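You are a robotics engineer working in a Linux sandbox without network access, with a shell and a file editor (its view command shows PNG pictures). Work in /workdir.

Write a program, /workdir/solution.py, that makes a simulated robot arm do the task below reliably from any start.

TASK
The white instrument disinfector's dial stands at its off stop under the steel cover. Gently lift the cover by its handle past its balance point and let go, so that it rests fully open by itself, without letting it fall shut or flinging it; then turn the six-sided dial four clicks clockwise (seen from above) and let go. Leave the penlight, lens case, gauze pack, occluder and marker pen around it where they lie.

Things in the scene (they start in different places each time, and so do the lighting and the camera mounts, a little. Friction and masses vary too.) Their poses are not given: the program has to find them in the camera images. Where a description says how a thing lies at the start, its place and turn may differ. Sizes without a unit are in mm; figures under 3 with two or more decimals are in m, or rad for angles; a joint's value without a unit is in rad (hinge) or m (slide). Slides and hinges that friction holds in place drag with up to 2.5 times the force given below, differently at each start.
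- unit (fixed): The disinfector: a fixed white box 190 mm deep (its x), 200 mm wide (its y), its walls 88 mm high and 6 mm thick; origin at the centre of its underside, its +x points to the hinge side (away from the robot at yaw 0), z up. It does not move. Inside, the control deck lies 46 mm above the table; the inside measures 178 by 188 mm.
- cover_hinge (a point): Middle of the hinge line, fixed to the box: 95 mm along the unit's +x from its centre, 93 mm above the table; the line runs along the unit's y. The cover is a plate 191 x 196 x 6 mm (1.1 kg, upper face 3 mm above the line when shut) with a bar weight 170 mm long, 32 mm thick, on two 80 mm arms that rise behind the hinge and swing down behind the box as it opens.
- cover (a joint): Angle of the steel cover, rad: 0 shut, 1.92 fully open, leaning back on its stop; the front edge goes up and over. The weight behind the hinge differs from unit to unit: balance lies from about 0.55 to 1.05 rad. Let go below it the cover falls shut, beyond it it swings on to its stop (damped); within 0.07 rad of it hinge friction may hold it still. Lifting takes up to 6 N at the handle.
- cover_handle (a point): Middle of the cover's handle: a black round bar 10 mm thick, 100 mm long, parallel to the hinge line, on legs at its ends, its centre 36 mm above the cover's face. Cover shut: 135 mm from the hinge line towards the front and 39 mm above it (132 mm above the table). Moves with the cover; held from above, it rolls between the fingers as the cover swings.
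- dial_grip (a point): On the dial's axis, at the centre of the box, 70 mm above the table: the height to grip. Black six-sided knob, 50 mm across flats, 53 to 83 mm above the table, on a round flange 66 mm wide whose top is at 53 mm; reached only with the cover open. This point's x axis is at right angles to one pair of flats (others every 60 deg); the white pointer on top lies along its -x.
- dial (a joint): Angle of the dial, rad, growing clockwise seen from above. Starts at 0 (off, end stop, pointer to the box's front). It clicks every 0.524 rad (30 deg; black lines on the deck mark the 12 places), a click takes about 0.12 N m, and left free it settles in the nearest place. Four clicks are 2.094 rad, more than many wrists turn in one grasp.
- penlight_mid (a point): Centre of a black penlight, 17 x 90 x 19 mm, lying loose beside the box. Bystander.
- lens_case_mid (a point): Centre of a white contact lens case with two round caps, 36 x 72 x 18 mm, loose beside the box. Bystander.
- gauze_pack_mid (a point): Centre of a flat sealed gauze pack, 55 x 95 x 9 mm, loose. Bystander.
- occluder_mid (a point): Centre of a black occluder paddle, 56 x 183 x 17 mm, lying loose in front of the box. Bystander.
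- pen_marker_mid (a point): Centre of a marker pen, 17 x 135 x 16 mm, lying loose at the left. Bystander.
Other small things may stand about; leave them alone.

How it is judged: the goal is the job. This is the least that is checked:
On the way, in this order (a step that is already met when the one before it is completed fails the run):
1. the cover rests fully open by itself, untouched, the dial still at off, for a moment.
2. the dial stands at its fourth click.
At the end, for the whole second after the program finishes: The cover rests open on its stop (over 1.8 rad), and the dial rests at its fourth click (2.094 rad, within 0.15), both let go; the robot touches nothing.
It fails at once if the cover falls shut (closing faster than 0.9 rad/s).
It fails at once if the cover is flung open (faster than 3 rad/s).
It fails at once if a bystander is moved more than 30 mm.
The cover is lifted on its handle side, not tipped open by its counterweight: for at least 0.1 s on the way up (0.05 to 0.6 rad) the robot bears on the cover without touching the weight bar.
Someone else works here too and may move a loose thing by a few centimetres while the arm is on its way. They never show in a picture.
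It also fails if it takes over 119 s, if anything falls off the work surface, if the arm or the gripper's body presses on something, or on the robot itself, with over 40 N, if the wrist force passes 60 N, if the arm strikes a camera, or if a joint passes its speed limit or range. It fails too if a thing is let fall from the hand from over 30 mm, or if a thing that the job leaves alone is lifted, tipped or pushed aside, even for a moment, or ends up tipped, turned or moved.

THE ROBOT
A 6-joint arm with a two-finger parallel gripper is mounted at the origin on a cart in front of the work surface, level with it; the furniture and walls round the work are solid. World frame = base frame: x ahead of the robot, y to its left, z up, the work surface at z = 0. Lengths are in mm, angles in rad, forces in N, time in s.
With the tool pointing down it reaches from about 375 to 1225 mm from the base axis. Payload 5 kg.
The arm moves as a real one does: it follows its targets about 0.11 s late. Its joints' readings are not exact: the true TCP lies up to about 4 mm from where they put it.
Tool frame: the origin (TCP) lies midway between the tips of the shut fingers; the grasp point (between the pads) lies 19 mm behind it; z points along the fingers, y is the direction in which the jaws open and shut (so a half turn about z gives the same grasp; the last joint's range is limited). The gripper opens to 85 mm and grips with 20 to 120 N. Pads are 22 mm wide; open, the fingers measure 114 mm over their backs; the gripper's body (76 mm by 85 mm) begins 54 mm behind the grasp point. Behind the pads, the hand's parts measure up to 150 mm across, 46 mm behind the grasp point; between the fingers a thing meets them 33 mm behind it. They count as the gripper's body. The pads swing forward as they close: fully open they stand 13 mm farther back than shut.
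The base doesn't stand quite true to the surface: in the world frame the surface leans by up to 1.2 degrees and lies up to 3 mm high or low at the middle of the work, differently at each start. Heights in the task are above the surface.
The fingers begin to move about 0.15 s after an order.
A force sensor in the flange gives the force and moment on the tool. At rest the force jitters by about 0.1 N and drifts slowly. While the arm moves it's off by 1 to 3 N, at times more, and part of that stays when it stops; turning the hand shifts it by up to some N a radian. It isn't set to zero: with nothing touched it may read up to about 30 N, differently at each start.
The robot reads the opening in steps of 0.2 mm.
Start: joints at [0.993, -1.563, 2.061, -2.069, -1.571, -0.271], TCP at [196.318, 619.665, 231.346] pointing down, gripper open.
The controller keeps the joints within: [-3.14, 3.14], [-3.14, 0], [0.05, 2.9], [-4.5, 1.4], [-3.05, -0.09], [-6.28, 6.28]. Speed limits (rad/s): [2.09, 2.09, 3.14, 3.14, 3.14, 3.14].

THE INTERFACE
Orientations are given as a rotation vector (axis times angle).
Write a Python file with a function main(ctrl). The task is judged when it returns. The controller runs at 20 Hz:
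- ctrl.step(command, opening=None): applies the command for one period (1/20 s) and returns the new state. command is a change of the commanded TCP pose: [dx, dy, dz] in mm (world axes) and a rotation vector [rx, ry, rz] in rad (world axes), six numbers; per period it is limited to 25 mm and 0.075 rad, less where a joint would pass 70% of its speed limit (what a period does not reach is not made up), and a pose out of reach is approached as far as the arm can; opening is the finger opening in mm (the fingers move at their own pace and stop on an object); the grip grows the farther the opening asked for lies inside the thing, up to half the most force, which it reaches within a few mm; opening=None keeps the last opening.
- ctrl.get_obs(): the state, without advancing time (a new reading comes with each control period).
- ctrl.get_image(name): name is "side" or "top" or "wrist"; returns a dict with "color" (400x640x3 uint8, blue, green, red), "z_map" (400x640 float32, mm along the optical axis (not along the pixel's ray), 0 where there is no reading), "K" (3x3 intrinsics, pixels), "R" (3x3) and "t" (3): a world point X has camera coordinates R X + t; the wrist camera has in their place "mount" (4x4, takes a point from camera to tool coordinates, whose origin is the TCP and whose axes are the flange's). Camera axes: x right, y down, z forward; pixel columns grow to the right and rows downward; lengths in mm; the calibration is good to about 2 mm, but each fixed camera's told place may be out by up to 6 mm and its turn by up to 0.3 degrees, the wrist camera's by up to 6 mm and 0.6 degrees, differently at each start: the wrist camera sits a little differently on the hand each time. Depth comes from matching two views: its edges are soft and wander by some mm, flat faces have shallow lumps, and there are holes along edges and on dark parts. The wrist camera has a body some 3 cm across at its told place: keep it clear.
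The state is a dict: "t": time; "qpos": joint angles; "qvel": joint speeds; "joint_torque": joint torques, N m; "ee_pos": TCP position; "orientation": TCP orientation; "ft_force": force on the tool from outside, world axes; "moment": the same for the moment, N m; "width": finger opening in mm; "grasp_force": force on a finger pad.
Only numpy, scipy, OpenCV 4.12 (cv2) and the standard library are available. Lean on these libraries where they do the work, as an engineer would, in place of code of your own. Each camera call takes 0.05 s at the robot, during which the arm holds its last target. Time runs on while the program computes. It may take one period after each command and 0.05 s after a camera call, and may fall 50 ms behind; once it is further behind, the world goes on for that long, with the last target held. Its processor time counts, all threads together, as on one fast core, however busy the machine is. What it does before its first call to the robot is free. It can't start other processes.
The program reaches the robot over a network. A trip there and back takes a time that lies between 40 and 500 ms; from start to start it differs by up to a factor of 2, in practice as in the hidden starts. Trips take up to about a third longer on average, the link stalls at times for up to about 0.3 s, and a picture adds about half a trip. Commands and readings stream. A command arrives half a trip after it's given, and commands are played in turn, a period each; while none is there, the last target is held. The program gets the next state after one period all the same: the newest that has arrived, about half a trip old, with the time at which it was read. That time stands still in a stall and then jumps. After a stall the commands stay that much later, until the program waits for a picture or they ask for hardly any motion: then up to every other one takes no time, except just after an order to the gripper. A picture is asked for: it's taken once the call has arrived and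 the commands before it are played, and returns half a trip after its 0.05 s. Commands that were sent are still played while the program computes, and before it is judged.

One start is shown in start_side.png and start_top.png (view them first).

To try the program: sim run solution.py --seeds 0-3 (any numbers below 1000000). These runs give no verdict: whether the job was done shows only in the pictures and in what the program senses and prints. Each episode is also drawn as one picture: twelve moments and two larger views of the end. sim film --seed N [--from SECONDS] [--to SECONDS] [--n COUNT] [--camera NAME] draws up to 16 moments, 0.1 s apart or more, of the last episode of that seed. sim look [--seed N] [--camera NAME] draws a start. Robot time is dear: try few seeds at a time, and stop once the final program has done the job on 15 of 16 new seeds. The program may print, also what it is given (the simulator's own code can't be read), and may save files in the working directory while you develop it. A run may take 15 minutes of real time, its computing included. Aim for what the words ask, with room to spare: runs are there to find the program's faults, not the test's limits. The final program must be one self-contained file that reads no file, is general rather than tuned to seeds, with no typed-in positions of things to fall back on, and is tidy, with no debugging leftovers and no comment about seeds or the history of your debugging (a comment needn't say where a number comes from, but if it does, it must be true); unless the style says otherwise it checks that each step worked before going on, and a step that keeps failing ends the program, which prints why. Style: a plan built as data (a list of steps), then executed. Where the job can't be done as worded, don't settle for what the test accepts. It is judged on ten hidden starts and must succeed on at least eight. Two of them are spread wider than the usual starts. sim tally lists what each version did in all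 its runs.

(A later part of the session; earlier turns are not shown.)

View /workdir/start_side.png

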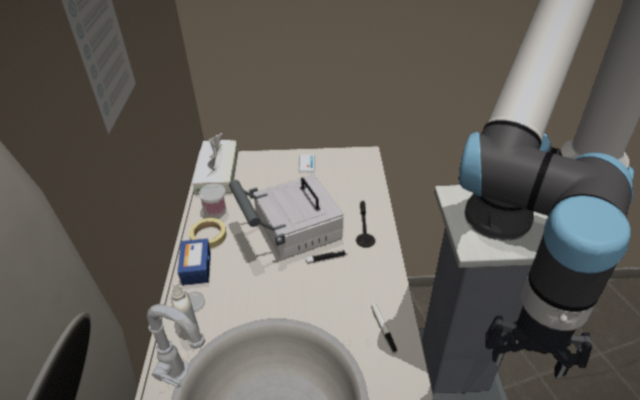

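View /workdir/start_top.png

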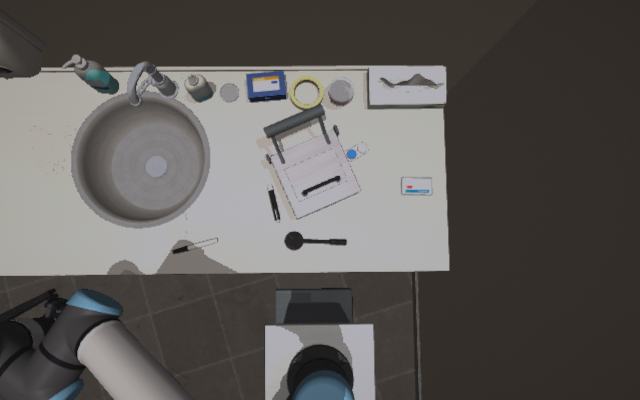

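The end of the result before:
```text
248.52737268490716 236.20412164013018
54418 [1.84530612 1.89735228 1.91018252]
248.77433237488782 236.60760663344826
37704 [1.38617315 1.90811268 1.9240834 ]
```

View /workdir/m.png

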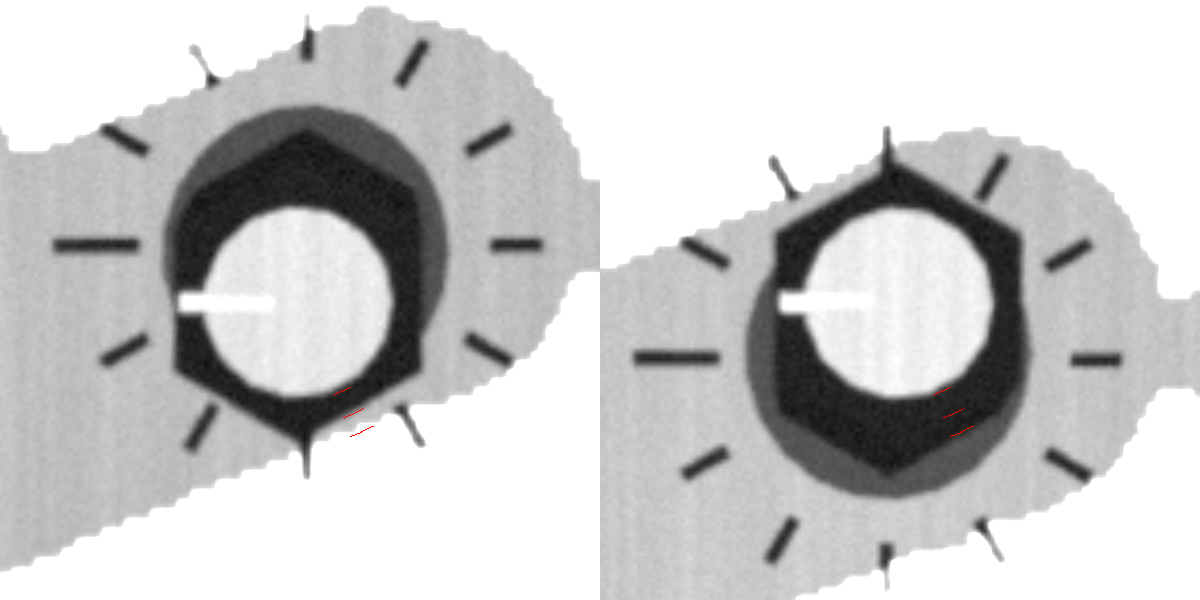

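```bash
cd /workdir; cat > solution.py <<'E'
"""Open the disinfector's cover by its handle, then turn its dial four clicks clockwise.

A fixed camera finds the box roughly. The wrist camera then measures the handle, and
later the dial, in two views half a turn apart, whose mean cancels the sideways error
of the camera's mount. While the hand holds something it yields to the forces it feels.

Lengths are in mm, angles in rad, forces in N, times in s.
"""
from collections import Counter
from typing import Callable, NamedTuple, Optional

import cv2
import numpy as np
from scipy import ndimage, optimize
from scipy.spatial.transform import Rotation as Rot

X, Y, Z = np.eye(3)
PERIOD = 0.05

# The box, in its own frame: origin under its centre, x towards the hinge, z up.
FACE_HEIGHT = 96.0
HINGE = np.array([95.0, 0.0, 93.0])
HANDLE = np.array([-40.0, 0.0, 132.0])
HANDLE_THICKNESS = 10.0
WEIGHT_TOP = np.array([140.0, 0.0, 168.0])
COVER_OPEN = 1.8
DIAL_WIDTH = 50.0
DIAL_TOP = 84.0
CAP_RADIUS = 19.0
CLICK = np.pi / 6
DIAL_GOAL = 4 * CLICK

# The hand. Its heading is the direction, in the box's frame, of its camera side.
LEFT, RIGHT = np.pi / 2, -np.pi / 2     # either way the jaws shut along the box's x
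TRAVEL_HEIGHT = 320.0                   # above all that the cover sweeps
HANDLE_VIEW = HANDLE + 100 * Z
DIAL_VIEW = 160 * Z
DIAL_GRIP = 59 * Z                      # the fingertips stay clear of the flange
HANDLE_DEPTH = 18.0                     # how far the fingertips reach past the bar
RELEASE_ANGLE = 1.4                     # well beyond any balance point
RELEASE_TILT = 0.3                      # keeps the hand clear of the cover's rising edge
WITHDRAWAL = np.array([50.0, 0.0, 95.0])    # up and back, ahead of the swinging cover

SPIN_RATE = 0.85                        # rad/s, mean over a move
GIVE = 0.03                             # mm/s per N; low, to be stable over a slow link
QUIET_FORCE = 3.0                       # below this the hand does not yield
PAUSE_FORCE = 22.0                      # above this a guided move waits and only yields
STOP_FORCE = 40.0
BUMP_FORCE = 12.0                       # counts as a touch where none is expected


class StepFailed(Exception):
    """A step did not do what it should; the message says why."""


def require(condition, reason):
    if not condition:
        raise StepFailed(reason)


# ---------------------------------------------------------------- geometry

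def unit(vector):
    return vector / np.linalg.norm(vector)


def ease(phase):
    return (1 - np.cos(np.pi * min(phase, 1.0))) / 2


class Pose:
    def __init__(self, pos, rot):
        self.pos, self.rot = np.array(pos, float), rot

    def __mul__(self, other):
        return Pose(self.to_world(other.pos), self.rot * other.rot)

    def to_world(self, points):
        return self.rot.apply(points) + self.pos

    def to_local(self, points):
        return self.rot.apply(points - self.pos, inverse=True)

    def shifted(self, shift):
        return Pose(self.pos + shift, self.rot)

    @property
    def yaw(self):
        x, y, _ = self.rot.apply(X)
        return np.arctan2(y, x)


def frame_from(origin, forward, normal):
    left = unit(np.cross(normal, forward))
    return Pose(origin, Rot.from_matrix(np.c_[np.cross(left, normal), left, normal]))


def mean_pose(poses):
    return Pose(np.mean([p.pos for p in poses], axis=0), Rot.concatenate([p.rot for p in poses]).mean())


def hand_at(point, heading, tilt=0.0, depth=0.0):
    """Hand pointing down, leaning towards +x by `tilt`, its tips `depth` past `point`."""
    rot = Rot.from_euler("xzy", [np.pi, heading, tilt])
    return Pose(point + depth * rot.apply(Z), rot)


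def hand_on_handle(angle):
    """Hand pose in the box's frame that holds the handle with the cover at `angle`."""
    bar = HINGE + Rot.from_rotvec(angle * Y).apply(HANDLE - HINGE)
    return hand_at(bar, LEFT, RELEASE_TILT * angle / RELEASE_ANGLE, HANDLE_DEPTH)


# ---------------------------------------------------------------- perception

class View:
    """One picture, placed in the world."""

    def __init__(self, image, tool):
        gray = cv2.cvtColor(image["color"], cv2.COLOR_BGR2GRAY)
        self.tone = np.log(gray.astype(np.float32) + 20)    # edges are alike in light and shade
        self.depth, self.K = image["z_map"], image["K"]
        if "mount" in image:
            self.camera = tool * Pose(image["mount"][:3, 3], Rot.from_matrix(image["mount"][:3, :3]))
        else:
            self.camera = Pose(-image["R"].T @ image["t"], Rot.from_matrix(image["R"].T))

    def cloud(self, stride=1):
        v, u = np.array(np.nonzero(self.depth[::stride, ::stride] > 0)) * stride
        rays = np.c_[u, v, np.ones(len(u))] @ np.linalg.inv(self.K).T
        return self.camera.to_world(rays * self.depth[v, u, None])

    def sample(self, frame, x, y, height):
        """The picture's tone at the points (x, y, height) of `frame`."""
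        points = frame.to_world(np.c_[x.ravel(), y.ravel(), np.full(x.size, height)])
        u, v, w = self.K @ self.camera.to_local(points).T
        return ndimage.map_coordinates(self.tone, [v / w, u / w], order=1, mode="nearest").reshape(x.shape)


def fit_plane(points):
    """Coefficients of z = a x + b y + c, with outliers trimmed."""
    require(len(points) > 300, "too few depth readings to fit a plane")
    terms = np.c_[points[:, :2], np.ones(len(points))]
    keep = np.ones(len(points), bool)
    for _ in range(5):
        plane = np.linalg.lstsq(terms[keep], points[keep, 2], rcond=None)[0]
        miss = points[:, 2] - terms @ plane
        keep = abs(miss) < 2.5 * miss[keep].std()
    return plane


def above(plane, points):
    return points[:, 2] - points[:, :2] @ plane[:2] - plane[2]


def locate_box(view):
    """Rough box frame: the widest flat top at the cover's height, and the weight bar behind it."""
    points = view.cloud()
    points = points[(points[:, 0] > 250) & (points[:, 2] > -25) & (points[:, 2] < 220)]
    table = fit_plane(points[points[:, 2] < 20][::8])
    height = above(table, points)

    cell = 5.0
    level = points[abs(height - FACE_HEIGHT) < 14, :2]
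    require(len(level) > 300, "nothing stands as high as the cover")
    corner = level.min(axis=0) - 4 * cell
    index = ((level - corner) / cell).astype(int)
    grid = np.zeros(index.max(axis=0) + 5, np.uint8)
    grid[tuple(index.T)] = 1
    grid = ndimage.binary_fill_holes(cv2.morphologyEx(grid, cv2.MORPH_CLOSE, np.ones((5, 5), np.uint8)))
    inset = ndimage.distance_transform_edt(grid) * cell
    require(70 < inset.max() < 120, "no flat top of the cover's size is in view")
    centre = corner + cell * (np.array(ndimage.center_of_mass(inset > 0.8 * inset.max())) + 0.5)

    high = points[abs(height - WEIGHT_TOP[2]) < 18, :2] - centre
    high = high[np.linalg.norm(high, axis=1) < 200] @ [1, 1j]
    turned = high * np.exp(-1j * np.radians(np.arange(0, 360, 3)))[:, None]
    on_bar = (abs(turned.real - WEIGHT_TOP[0]) < 25) & (abs(turned.imag) < 100)
    bar = high[on_bar[on_bar.sum(axis=1).argmax()]]
    require(len(bar) > 50, "no weight bar is in view behind the cover")
    back = np.array([bar.mean().real, bar.mean().imag, 0])
    return frame_from(np.r_[centre, centre @ table[:2] + table[2]], back, unit(np.r_[-table[:2], 1]))


def fit_face(view, box):
    """Correct the box frame's height, lean and y from the depth of the shut cover."""
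    points = box.to_local(view.cloud(2))
    points = points[np.all(abs(points - [-15, 0, FACE_HEIGHT]) < [60, 125, 20], axis=1)]
    face = fit_plane(points[abs(points[:, 1]) < 75])
    middle = np.percentile(points[abs(above(face, points)) < 3, 1], [0.5, 99.5]).mean()
    normal = unit(np.r_[-face[:2], 1])
    centre = np.array([0, middle, face[1] * middle + face[2]])
    return box * frame_from(centre - FACE_HEIGHT * normal, X, normal)


def fit_handle(view, box):
    """Correct the box frame's x and yaw from the two edges of the dark handle bar."""
    pitch = 0.25
    xs, ys = HANDLE[0] + np.arange(-35, 35, pitch), np.arange(-36.0, 37.0)
    slope = ndimage.gaussian_filter(view.sample(box, *np.meshgrid(xs, ys), HANDLE[2]), (1, 2), order=(0, 1))
    half = int(HANDLE_THICKNESS / 2 / pitch)
    edge_pair = np.maximum(-slope[:, :-2 * half], 0) * np.maximum(slope[:, 2 * half:], 0)
    found = xs[half:-half][edge_pair.argmax(axis=1)]
    dx, dy, x0, y0 = cv2.fitLine(np.c_[found, ys].astype(np.float32), cv2.DIST_HUBER, 0.3, 0.01, 0.001).ravel()
    require(abs(dy) > 0.95, "the dark bar on the cover does not lie along the hinge")
    require(np.mean(abs(found - x0 - (ys - y0) * dx / dy) < 1) > 0.7, "no straight dark bar shows on the cover")
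    back = unit(np.array([1, -dx / dy, 0]))
    return box * frame_from((x0 - y0 * dx / dy) * X - HANDLE[0] * back, back, Z)


def cover_angle(view, box):
    """Angle of the raised cover; 0 if it is not raised."""
    x, y, z = (box.to_local(view.cloud(2)) - HINGE).T
    angle, radius = np.arctan2(z, -x), np.hypot(x, z)
    on_cover = (abs(y) < 80) & (radius > 110) & (radius < 175) & (angle > 0.4) & (angle < 2.3)
    return np.median(angle[on_cover]) if on_cover.sum() > 100 else 0.0


def read_dial(view, box):
    """Centre (x, y in the box's frame) of the dial's light cap, and the dial's angle."""
    pitch = 0.5
    span = np.arange(-45, 45.1, pitch)
    radius = np.hypot(*np.meshgrid(span, span))
    inner, outer = abs(radius - CAP_RADIUS + 3) < 2, abs(radius - CAP_RADIUS - 3) < 2
    kernel = (inner / inner.sum() - outer / outer.sum())[40:-40, 40:-40].astype(np.float32)
    contrast = cv2.matchTemplate(view.sample(box, *np.meshgrid(span, span), DIAL_TOP), kernel, cv2.TM_CCORR)
    _, best, _, place = cv2.minMaxLoc(contrast)
    require(best > 0.25, "the dial's cap does not show")
    centre = span[np.array(place) + len(kernel) // 2]

    angles = np.radians(np.arange(360))
    rays = np.array([-np.cos(angles), np.sin(angles)])      # clockwise from the box's front

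    def around(point, radii):
        return view.sample(box, *(point[:, None, None] + rays[:, :, None] * radii), DIAL_TOP)

    radii = CAP_RADIUS + np.arange(-4, 4, 0.1)
    slope = ndimage.gaussian_filter1d(around(centre, radii), 4, axis=1, order=1)
    rim = centre + (rays * radii[slope.argmin(axis=1)]).T
    centre = optimize.least_squares(lambda c: np.linalg.norm(rim - c[:2], axis=1) - c[2],
                                    np.r_[centre, CAP_RADIUS], loss="cauchy", f_scale=0.3).x[:2]

    # The pointer is the only light thing on the black ring round the cap.
    ring = around(centre, CAP_RADIUS + np.arange(1.5, 4, 0.5)).mean(axis=1)
    ring = ndimage.gaussian_filter1d(ring, 4, mode="wrap")
    require(ring.max() - np.median(ring) > 0.3, "the dial's pointer does not show")
    return centre, (angles[ring.argmax()] + CLICK / 2) % (2 * np.pi) - CLICK / 2


# ---------------------------------------------------------------- motion

class Arm:
    """Streams commands and keeps account of the commanded pose."""

    def __init__(self, ctrl):
        self.ctrl = ctrl
        self.obs = ctrl.get_obs()
        self.target = self.pose
        self.yaw = self.target.yaw      # counted on past half turns, so the last joint never winds up
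        self.tare()

    @property
    def pose(self):
        return Pose(self.obs["ee_pos"], Rot.from_rotvec(self.obs["orientation"]))

    @property
    def force(self):
        return self.obs["ft_force"] - self.force_zero

    def tare(self):
        self.force_zero = np.array(self.obs["ft_force"])

    def send(self, pose, opening=None):
        turn = (pose.rot * self.target.rot.inv()).as_rotvec()
        self.obs = self.ctrl.step(np.r_[pose.pos - self.target.pos, turn], opening)
        self.target = pose
        self.yaw += turn[2]

    def rest(self, seconds=0.5, opening=None, camera="wrist"):
        """Hold still, then take a picture, which also waits for all commands to be played."""
        for _ in range(round(seconds / PERIOD)):
            self.send(self.target, opening)
        image = self.ctrl.get_image(camera)
        self.obs = self.ctrl.get_obs()
        return View(image, self.pose)

    def move(self, goal, speed=150.0, yaw=None, opening=None, guarded=False):
        """Go straight to `goal`; `yaw` says which way round the hand turns."""
        start = self.target
        spin = 0.0 if yaw is None else yaw - self.yaw
        lean = (goal.rot * (Rot.from_rotvec(spin * Z) * start.rot).inv()).as_rotvec()
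        shift = goal.pos - start.pos
        seconds = max(np.linalg.norm(shift) / speed, (abs(spin) + np.linalg.norm(lean)) / SPIN_RATE, 0.3)
        for s in map(ease, np.linspace(0, 1, int(seconds / PERIOD) + 2)[1:]):
            rot = Rot.from_rotvec(s * lean) * Rot.from_rotvec(s * spin * Z) * start.rot
            self.send(Pose(start.pos + s * shift, rot), opening)
            if guarded and np.linalg.norm(self.force) > BUMP_FORCE:
                self.move(start)
                raise StepFailed("the fingers met something on the way")

    def reach(self, goal, **how):
        """Move through free space, make sure of arriving, and return the wrist view from there."""
        for _ in range(3):
            self.move(goal, **how)
            view = self.rest()
            turn = (self.pose.rot * goal.rot.inv()).as_rotvec()
            if np.linalg.norm(self.pose.pos - goal.pos) < 0.5 and np.linalg.norm(turn) < 0.005:
                return view
            self.target = self.pose
            self.yaw += turn[2]
        raise StepFailed("the arm cannot reach its goal")

    def grip(self, width, force):
        """Close softly on a thing `width` wide until the pads press with `force`."""
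        self.rest(0.7, width + 3)
        for squeeze in np.arange(1.2, 4, 0.5):
            self.rest(0.6, width - squeeze)
            if self.obs["grasp_force"] >= force:
                return

    def holds(self, width):
        return self.obs["grasp_force"] > 5 and abs(self.obs["width"] - width) < 3

    def guide(self, path, seconds, load_axis=lambda s: np.zeros(3)):
        """Follow path(0..1), yielding to all force but that along load_axis(s)."""
        offset, phase = np.zeros(3), 0.0
        for _ in range(int(3 * seconds / PERIOD)):
            size = np.linalg.norm(self.force)
            require(size < STOP_FORCE, f"the hand is resisted with {size:.0f} N")
            if size < PAUSE_FORCE:
                phase += PERIOD / seconds
            axis = load_axis(ease(phase))
            strain = self.force - axis * (axis @ self.force)
            offset += GIVE * PERIOD * strain * (1 - QUIET_FORCE / max(np.linalg.norm(strain), QUIET_FORCE))
            self.send(path(ease(phase)).shifted(offset))
            if phase >= 1:
                self.rest(0.3)
                return
        raise StepFailed("the hand is resisted all the time")


# ---------------------------------------------------------------- the job

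class Job:
    """The actions and checks of the plan, and what they have learnt."""

    def __init__(self, ctrl):
        self.arm = Arm(ctrl)
        self.cameras = ["top", "side"]
        self.box = None
        self.dial_centre = None
        self.dial_angle = None

    def reach(self, point, heading, **how):
        return self.arm.reach(self.box * hand_at(point, heading), yaw=self.box.yaw + heading, **how)

    def find_box(self):
        camera = self.cameras[0]
        self.cameras.reverse()
        self.box = locate_box(self.arm.rest(0, camera=camera))

    def go_over_box(self):
        self.arm.move(self.arm.target.shifted((TRAVEL_HEIGHT - self.arm.target.pos[2]) * Z))
        self.reach(np.r_[HANDLE[:2], TRAVEL_HEIGHT], RIGHT, speed=200)

    def measure_handle(self):
        views = [self.reach(HANDLE_VIEW, heading, opening=85) for heading in (RIGHT, LEFT)]
        box = self.box
        for _ in range(2):
            one, other = (fit_handle(view, fit_face(view, box)) for view in views)
            box = mean_pose([one, other])
        require(np.linalg.norm(one.pos - other.pos) < 30 and (one.rot * other.rot.inv()).magnitude() < 0.05,
                "the two views of the handle disagree")
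        self.box = box

    def descend(self, goal):
        self.arm.tare()
        self.arm.move(goal, speed=25, guarded=True)
        self.arm.rest()
        require(np.linalg.norm(self.arm.force) < BUMP_FORCE, "the fingers stand on something")
        self.arm.tare()

    def grip_handle(self):
        self.reach(HANDLE + 20 * Z, LEFT, opening=36)
        self.descend(self.box * hand_on_handle(0))
        self.arm.grip(HANDLE_THICKNESS, 14)

    def check_handle_held(self):
        require(self.arm.holds(HANDLE_THICKNESS), "the handle is not between the fingers")

    def lift_cover(self):
        def along_arc(s):
            spoke = Rot.from_rotvec(s * RELEASE_ANGLE * Y).apply(HANDLE - HINGE)
            return self.box.rot.apply(unit(np.cross(Y, spoke)))

        self.arm.guide(lambda s: self.box * hand_on_handle(s * RELEASE_ANGLE), 10.0, along_arc)

    def release_cover(self):
        """Slacken the jaws, so the handle leans on the rear pad, and slip off it."""
        self.arm.rest(0.6, HANDLE_THICKNESS + 5)
        require(self.arm.obs["width"] > HANDLE_THICKNESS + 3, "the fingers do not open")
        tips = self.box.to_local(self.arm.target.pos) + WITHDRAWAL
        self.arm.move(self.box * hand_at(tips, LEFT, RELEASE_TILT / 3), speed=170)

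    def check_cover_open(self):
        angle = cover_angle(self.reach(TRAVEL_HEIGHT * Z, LEFT, opening=85), self.box)
        require(angle > COVER_OPEN, f"the cover stands at {angle:.2f} rad, short of its stop")

    def measure_dial(self):
        (one, angle), (other, again) = (read_dial(self.reach(DIAL_VIEW, heading), self.box)
                                        for heading in (LEFT, RIGHT))
        require(abs(angle - again) < 0.15, "the two views of the pointer disagree")
        self.dial_centre = np.r_[(one + other) / 2, 0]
        self.dial_angle = CLICK * round((angle + again) / 2 / CLICK)
        require(np.linalg.norm(self.dial_centre) < 8, "the dial is not at the centre of the box")

    def dial_heading(self, angle):
        """Jaws square to a pair of flats; on the way to the goal the camera faces away from the cover."""
        return RIGHT - self.dial_angle % (2 * CLICK) - (angle - self.dial_angle)

    def hand_on_dial(self, angle):
        return self.box * hand_at(self.dial_centre + DIAL_GRIP, self.dial_heading(angle))

    def grip_dial(self):
        self.reach(self.dial_centre + (DIAL_TOP + 8) * Z, self.dial_heading(self.dial_angle), opening=70)
        self.descend(self.hand_on_dial(self.dial_angle))
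        self.arm.grip(DIAL_WIDTH, 14)

    def check_dial_held(self):
        require(self.arm.holds(DIAL_WIDTH), "the dial's flats are not between the fingers")

    def turn_dial(self):
        start = self.dial_angle
        self.arm.guide(lambda s: self.hand_on_dial(start + s * (DIAL_GOAL - start)), 7.0)

    def let_go(self):
        """Open the fingers and rise straight off the handle or the dial."""
        self.arm.rest(0.8, min(self.arm.obs["width"] + 20, 85))
        require(self.arm.obs["grasp_force"] < 2, "the fingers still press on something")
        self.arm.reach(self.arm.target.shifted(self.box.rot.apply(DIAL_VIEW - DIAL_GRIP)), speed=80)

    def check_dial_turned(self):
        _, angle = read_dial(self.arm.rest(0.6, 85), self.box)
        require(abs(angle - DIAL_GOAL) < 0.12, f"the dial stands at {angle / CLICK:.1f} clicks")


class Step(NamedTuple):
    name: str
    action: Callable
    check: Optional[Callable] = None
    tries: int = 3
    undo: Optional[Callable] = None     # run after a failure
    back_to: Optional[str] = None       # where to go on after a failure, if not at this step


def build_plan(job):
    return [
        Step("find the box", job.find_box, tries=4),
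        Step("go over the box", job.go_over_box),
        Step("measure the handle", job.measure_handle),
        Step("grip the handle", job.grip_handle, job.check_handle_held,
             undo=job.let_go, back_to="measure the handle"),
        Step("lift the cover past its balance point", job.lift_cover, job.check_handle_held, tries=1),
        Step("let the cover go", job.release_cover),
        Step("see that the cover rests open", job.check_cover_open),
        Step("measure the dial", job.measure_dial),
        Step("grip the dial", job.grip_dial, job.check_dial_held, undo=job.let_go, back_to="measure the dial"),
        Step("turn the dial", job.turn_dial, job.check_dial_held, undo=job.let_go, back_to="measure the dial"),
        Step("let the dial go", job.let_go),
        Step("see that the dial is at its fourth click", job.check_dial_turned, back_to="measure the dial"),
    ]


def execute(plan):
    names = [step.name for step in plan]
    failures = Counter()
    index = 0
    while index < len(plan):
        step = plan[index]
        try:
            step.action()
            if step.check:
                step.check()
            index += 1
        except StepFailed as reason:
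            print(f"'{step.name}' failed: {reason}")
            failures[step.name] += 1
            if step.undo:
                step.undo()
            require(failures[step.name] < step.tries, f"could not {step.name}: {reason}")
            index = names.index(step.back_to or step.name)


def main(ctrl):
    try:
        execute(build_plan(Job(ctrl)))
        print("Done: the cover rests open and the dial is at its fourth click.")
    except StepFailed as reason:
        print(f"Stopped: {reason}")
E
cat > dbg_tail.py <<'E'

import pickle
_main=main
class Spy:
    def __init__(s,c): s.c=c;s.log=[];s.pics=[];s.tag=''
    def get_obs(s): return s.c.get_obs()
    def step(s,cmd,op=None):
        o=s.c.step(cmd,op);s.log.append((s.tag,o,s.job.arm.force_zero,s.job.arm.target.pos));return o
    def get_image(s,n):
        im=s.c.get_image(n)
        if s.tag.startswith(('find','measure','see','lift')): s.pics.append((s.tag,n,im,s.c.get_obs()))
        return im
def main(ctrl):
    np.set_printoptions(precision=2,suppress=True,linewidth=200)
    spy=Spy(ctrl);job=Job(spy);spy.job=job
    for fn in('cover_angle','read_dial'):
        def w(f=globals()[fn],fn=fn):
            def g(*a):
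                r=f(*a);print('     ',fn,r);return r
            return g
        globals()[fn]=w()
    def wrap(st):
        def a():
            spy.tag=st.name;n=len(spy.log);st.action();o=job.arm.obs
            F=max([np.linalg.norm(l[1]['ft_force']-l[2]) for l in spy.log[n:]]+[0])
            ex=f" box {job.box.pos} {job.box.rot.as_euler('xyz').round(3).tolist()}" if st.name in('find the box','measure the handle') else ''
            print(f"{o['t']:5.1f} {st.name[:18]:18} Fmax {F:4.1f} F {job.box.rot.inv().apply(job.arm.force)} w {o['width']:.1f} g {o['grasp_force']:.0f} q6 {o['qpos'][5]:.1f}"+ex)
        return st._replace(action=a)
    try: execute([wrap(s) for s in build_plan(job)]);print('DONE')
    except StepFailed as e: print('STOP',e)
    k=int(abs(spy.pics[0][2]["t"][0])*1000);print('key',k)
    pickle.dump((spy.log,spy.pics,job.box.pos,job.box.rot.as_rotvec()),open(f'data/s{k}.pkl','wb'))
E
cat > t4.py <<'E'
from solution import *
import pickle,glob,time
np.set_printoptions(precision=3,suppress=True)
def tool(o): return Pose(o['ee_pos'],Rot.from_rotvec(o['orientation']))
for f in glob.glob('data/g*'):
  for c in('top','side'):
    b=locate_box(View(pickle.load(open(f,'rb'))[c],None));print(f,c,b.pos,b.rot.as_euler('xyz'))
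L,P=pickle.load(open('data/r39821.pkl','rb'))
box=Pose(P[-1][1],Rot.from_rotvec(P[-1][2]))
for p in P[-3:-1]:
    v=View(p[2],tool(p[3]));t=time.time();print(read_dial(v,box),cover_angle(v,box),time.time()-t)
E
python3 t4.py && cat solution.py dbg_tail.py > dbg.py && sim run dbg.py --seeds 1-2
```

```text
data/g44843.pkl top [581.251  32.501   7.949] [ 0.009 -0.004  0.121]
data/g44843.pkl side [570.493  50.225   7.839] [0.011 0.    0.168]
data/g39821.pkl top [583.003 -22.487   1.61 ] [ 0.    -0.022  0.034]
data/g39821.pkl side [584.27  -13.473   4.218] [-0.003 -0.026  0.089]
data/g49548.pkl top [ 474.021 -121.265    0.409] [ 0.016  0.005 -0.792]
data/g49548.pkl side [ 479.629 -114.785   -9.362] [ 0.021  0.002 -0.686]
data/g38079.pkl top [476.482 116.204  -3.043] [0.01  0.011 0.629]
data/g38079.pkl side [479.278 109.748  -0.959] [0.007 0.009 0.7  ]
(array([-0.521,  0.323]), np.float64(0.0)) 1.8974698424542236 0.012518167495727539
(array([-0.415,  0.491]), np.float64(0.0)) 1.3159566333632724 0.009202003479003906
seed 1: ran (66.88 s)
  peaks (forces smoothed over 0.04 s; joint_speed as a share of its limit): {'wrist_N': 25.92, 'joint_speed': 0.42}
  printed:
      0.5 find the box       Fmax  0.0 F [ 0.15 -0.08 -0.03] w 85.5 g 0 q6 -0.3 box [476.48 116.2   -3.04] [0.01, 0.011, 0.629]
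      5.4 go over the box    Fmax  8.1 F [-2.4   6.43  0.28] w 85.5 g 0 q6 0.8
     12.4 measure the handle Fmax  8.2 F [ 3.04  1.22 -0.1 ] w 85.0 g 0 q6 -2.4 box [481.89 108.75   5.09] [0.005, 0.004, 0.658]
     20.1 grip the handle    Fmax  5.5 F [ 3.72  0.08 -1.81] w 9.3 g 19 q6 -2.4
     31.9 lift the cover pas Fmax 24.9 F [ 1.97 -3.81 -4.48] w 9.1 g 19 q6 -2.1
     34.1 let the cover go   Fmax  9.1 F [ 2.72 -0.73 -8.17] w 15.1 g 2 q6 -2.1
          cover_angle 1.8883093736238301
     36.5 see that the cover Fmax  8.5 F [ 0.35  0.34 -0.19] w 85.0 g 0 q6 -2.4
          read_dial (array([-4.15, -2.53]), np.float64(0.0))
          read_dial (array([3.73, 2.1 ]), np.float64(0.0))
     44.0 measure the dial   Fmax  8.0 F [-5.62  4.4  -0.45] w 85.0 g 0 q6 0.8
     51.4 grip the dial      Fmax  8.2 F [-1.91  3.49  7.43] w 49.5 g 32 q6 0.8
     59.6 turn the dial      Fmax  8.5 F [3.13 0.96 2.14] w 49.5 g 32 q6 2.9
     63.9 let the dial go    Fmax  7.1 F [ 6.4  -0.56 -1.41] w 69.5 g 0 q6 2.9
          read_dial (array([-0.13, -4.81]), np.float64(2.076941809873252))
     65.3 see that the dial  Fmax  6.7 F [ 6.44 -0.68 -1.25] w 85.0 g 0 q6 2.9
    DONE
    key 38079
seed 2: ran (64.48 s)
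  peaks (forces smoothed over 0.04 s; joint_speed as a share of its limit): {'wrist_N': 27.0, 'joint_speed': 0.42}
  printed:
      0.4 find the box       Fmax  0.0 F [ 0.11  0.13 -0.05] w 85.5 g 0 q6 -0.3 box [ 474.02 -121.27    0.41] [0.016, 0.005, -0.792]
      6.5 go over the box    Fmax  4.9 F [-3.   -0.34  0.42] w 85.5 g 0 q6 1.7
     13.1 measure the handle Fmax  3.7 F [ 0.67 -1.03  0.51] w 85.0 g 0 q6 -1.4 box [ 473.74 -127.67   -0.36] [0.01, -0.006, -0.771]
     20.1 grip the handle    Fmax  2.5 F [-4.15 -0.38  4.64] w 9.3 g 20 q6 -1.4
     31.8 lift the cover pas Fmax 27.3 F [ 0.26  4.31 -0.97] w 9.1 g 20 q6 -1.5
     33.7 let the cover go   Fmax  4.8 F [ 1.19  0.63 -4.3 ] w 15.1 g 1 q6 -1.5
          cover_angle 1.9244342228741071
     35.9 see that the cover Fmax  2.5 F [ 0.78  0.51 -0.48] w 85.0 g 0 q6 -1.4
          read_dial (array([ 0.92, -4.01]), np.float64(0.0))
          read_dial (array([-2.2 ,  5.09]), np.float64(0.0))
     43.1 measure the dial   Fmax  3.6 F [-2.4   1.44  0.63] w 85.0 g 0 q6 1.7
     49.9 grip the dial      Fmax 20.3 F [-6.91 -1.64 12.77] w 49.5 g 33 q6 1.7
     57.9 turn the dial      Fmax 14.7 F [0.98 2.78 2.91] w 49.5 g 33 q6 3.8
     61.7 let the dial go    Fmax  4.1 F [ 2.99  0.72 -0.34] w 69.5 g 0 q6 3.8
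          read_dial (array([ 4.11, -0.42]), np.float64(2.0943951023931953))
     63.0 see that the dial  Fmax  3.2 F [ 3.05  0.84 -0.2 ] w 85.0 g 0 q6 3.8
    DONE
    key 49548
seed 1 drawn, picture: /workdir/pics/film_9_1.png
seed 2 drawn, picture: /workdir/pics/film_9_2.png
2 run
```

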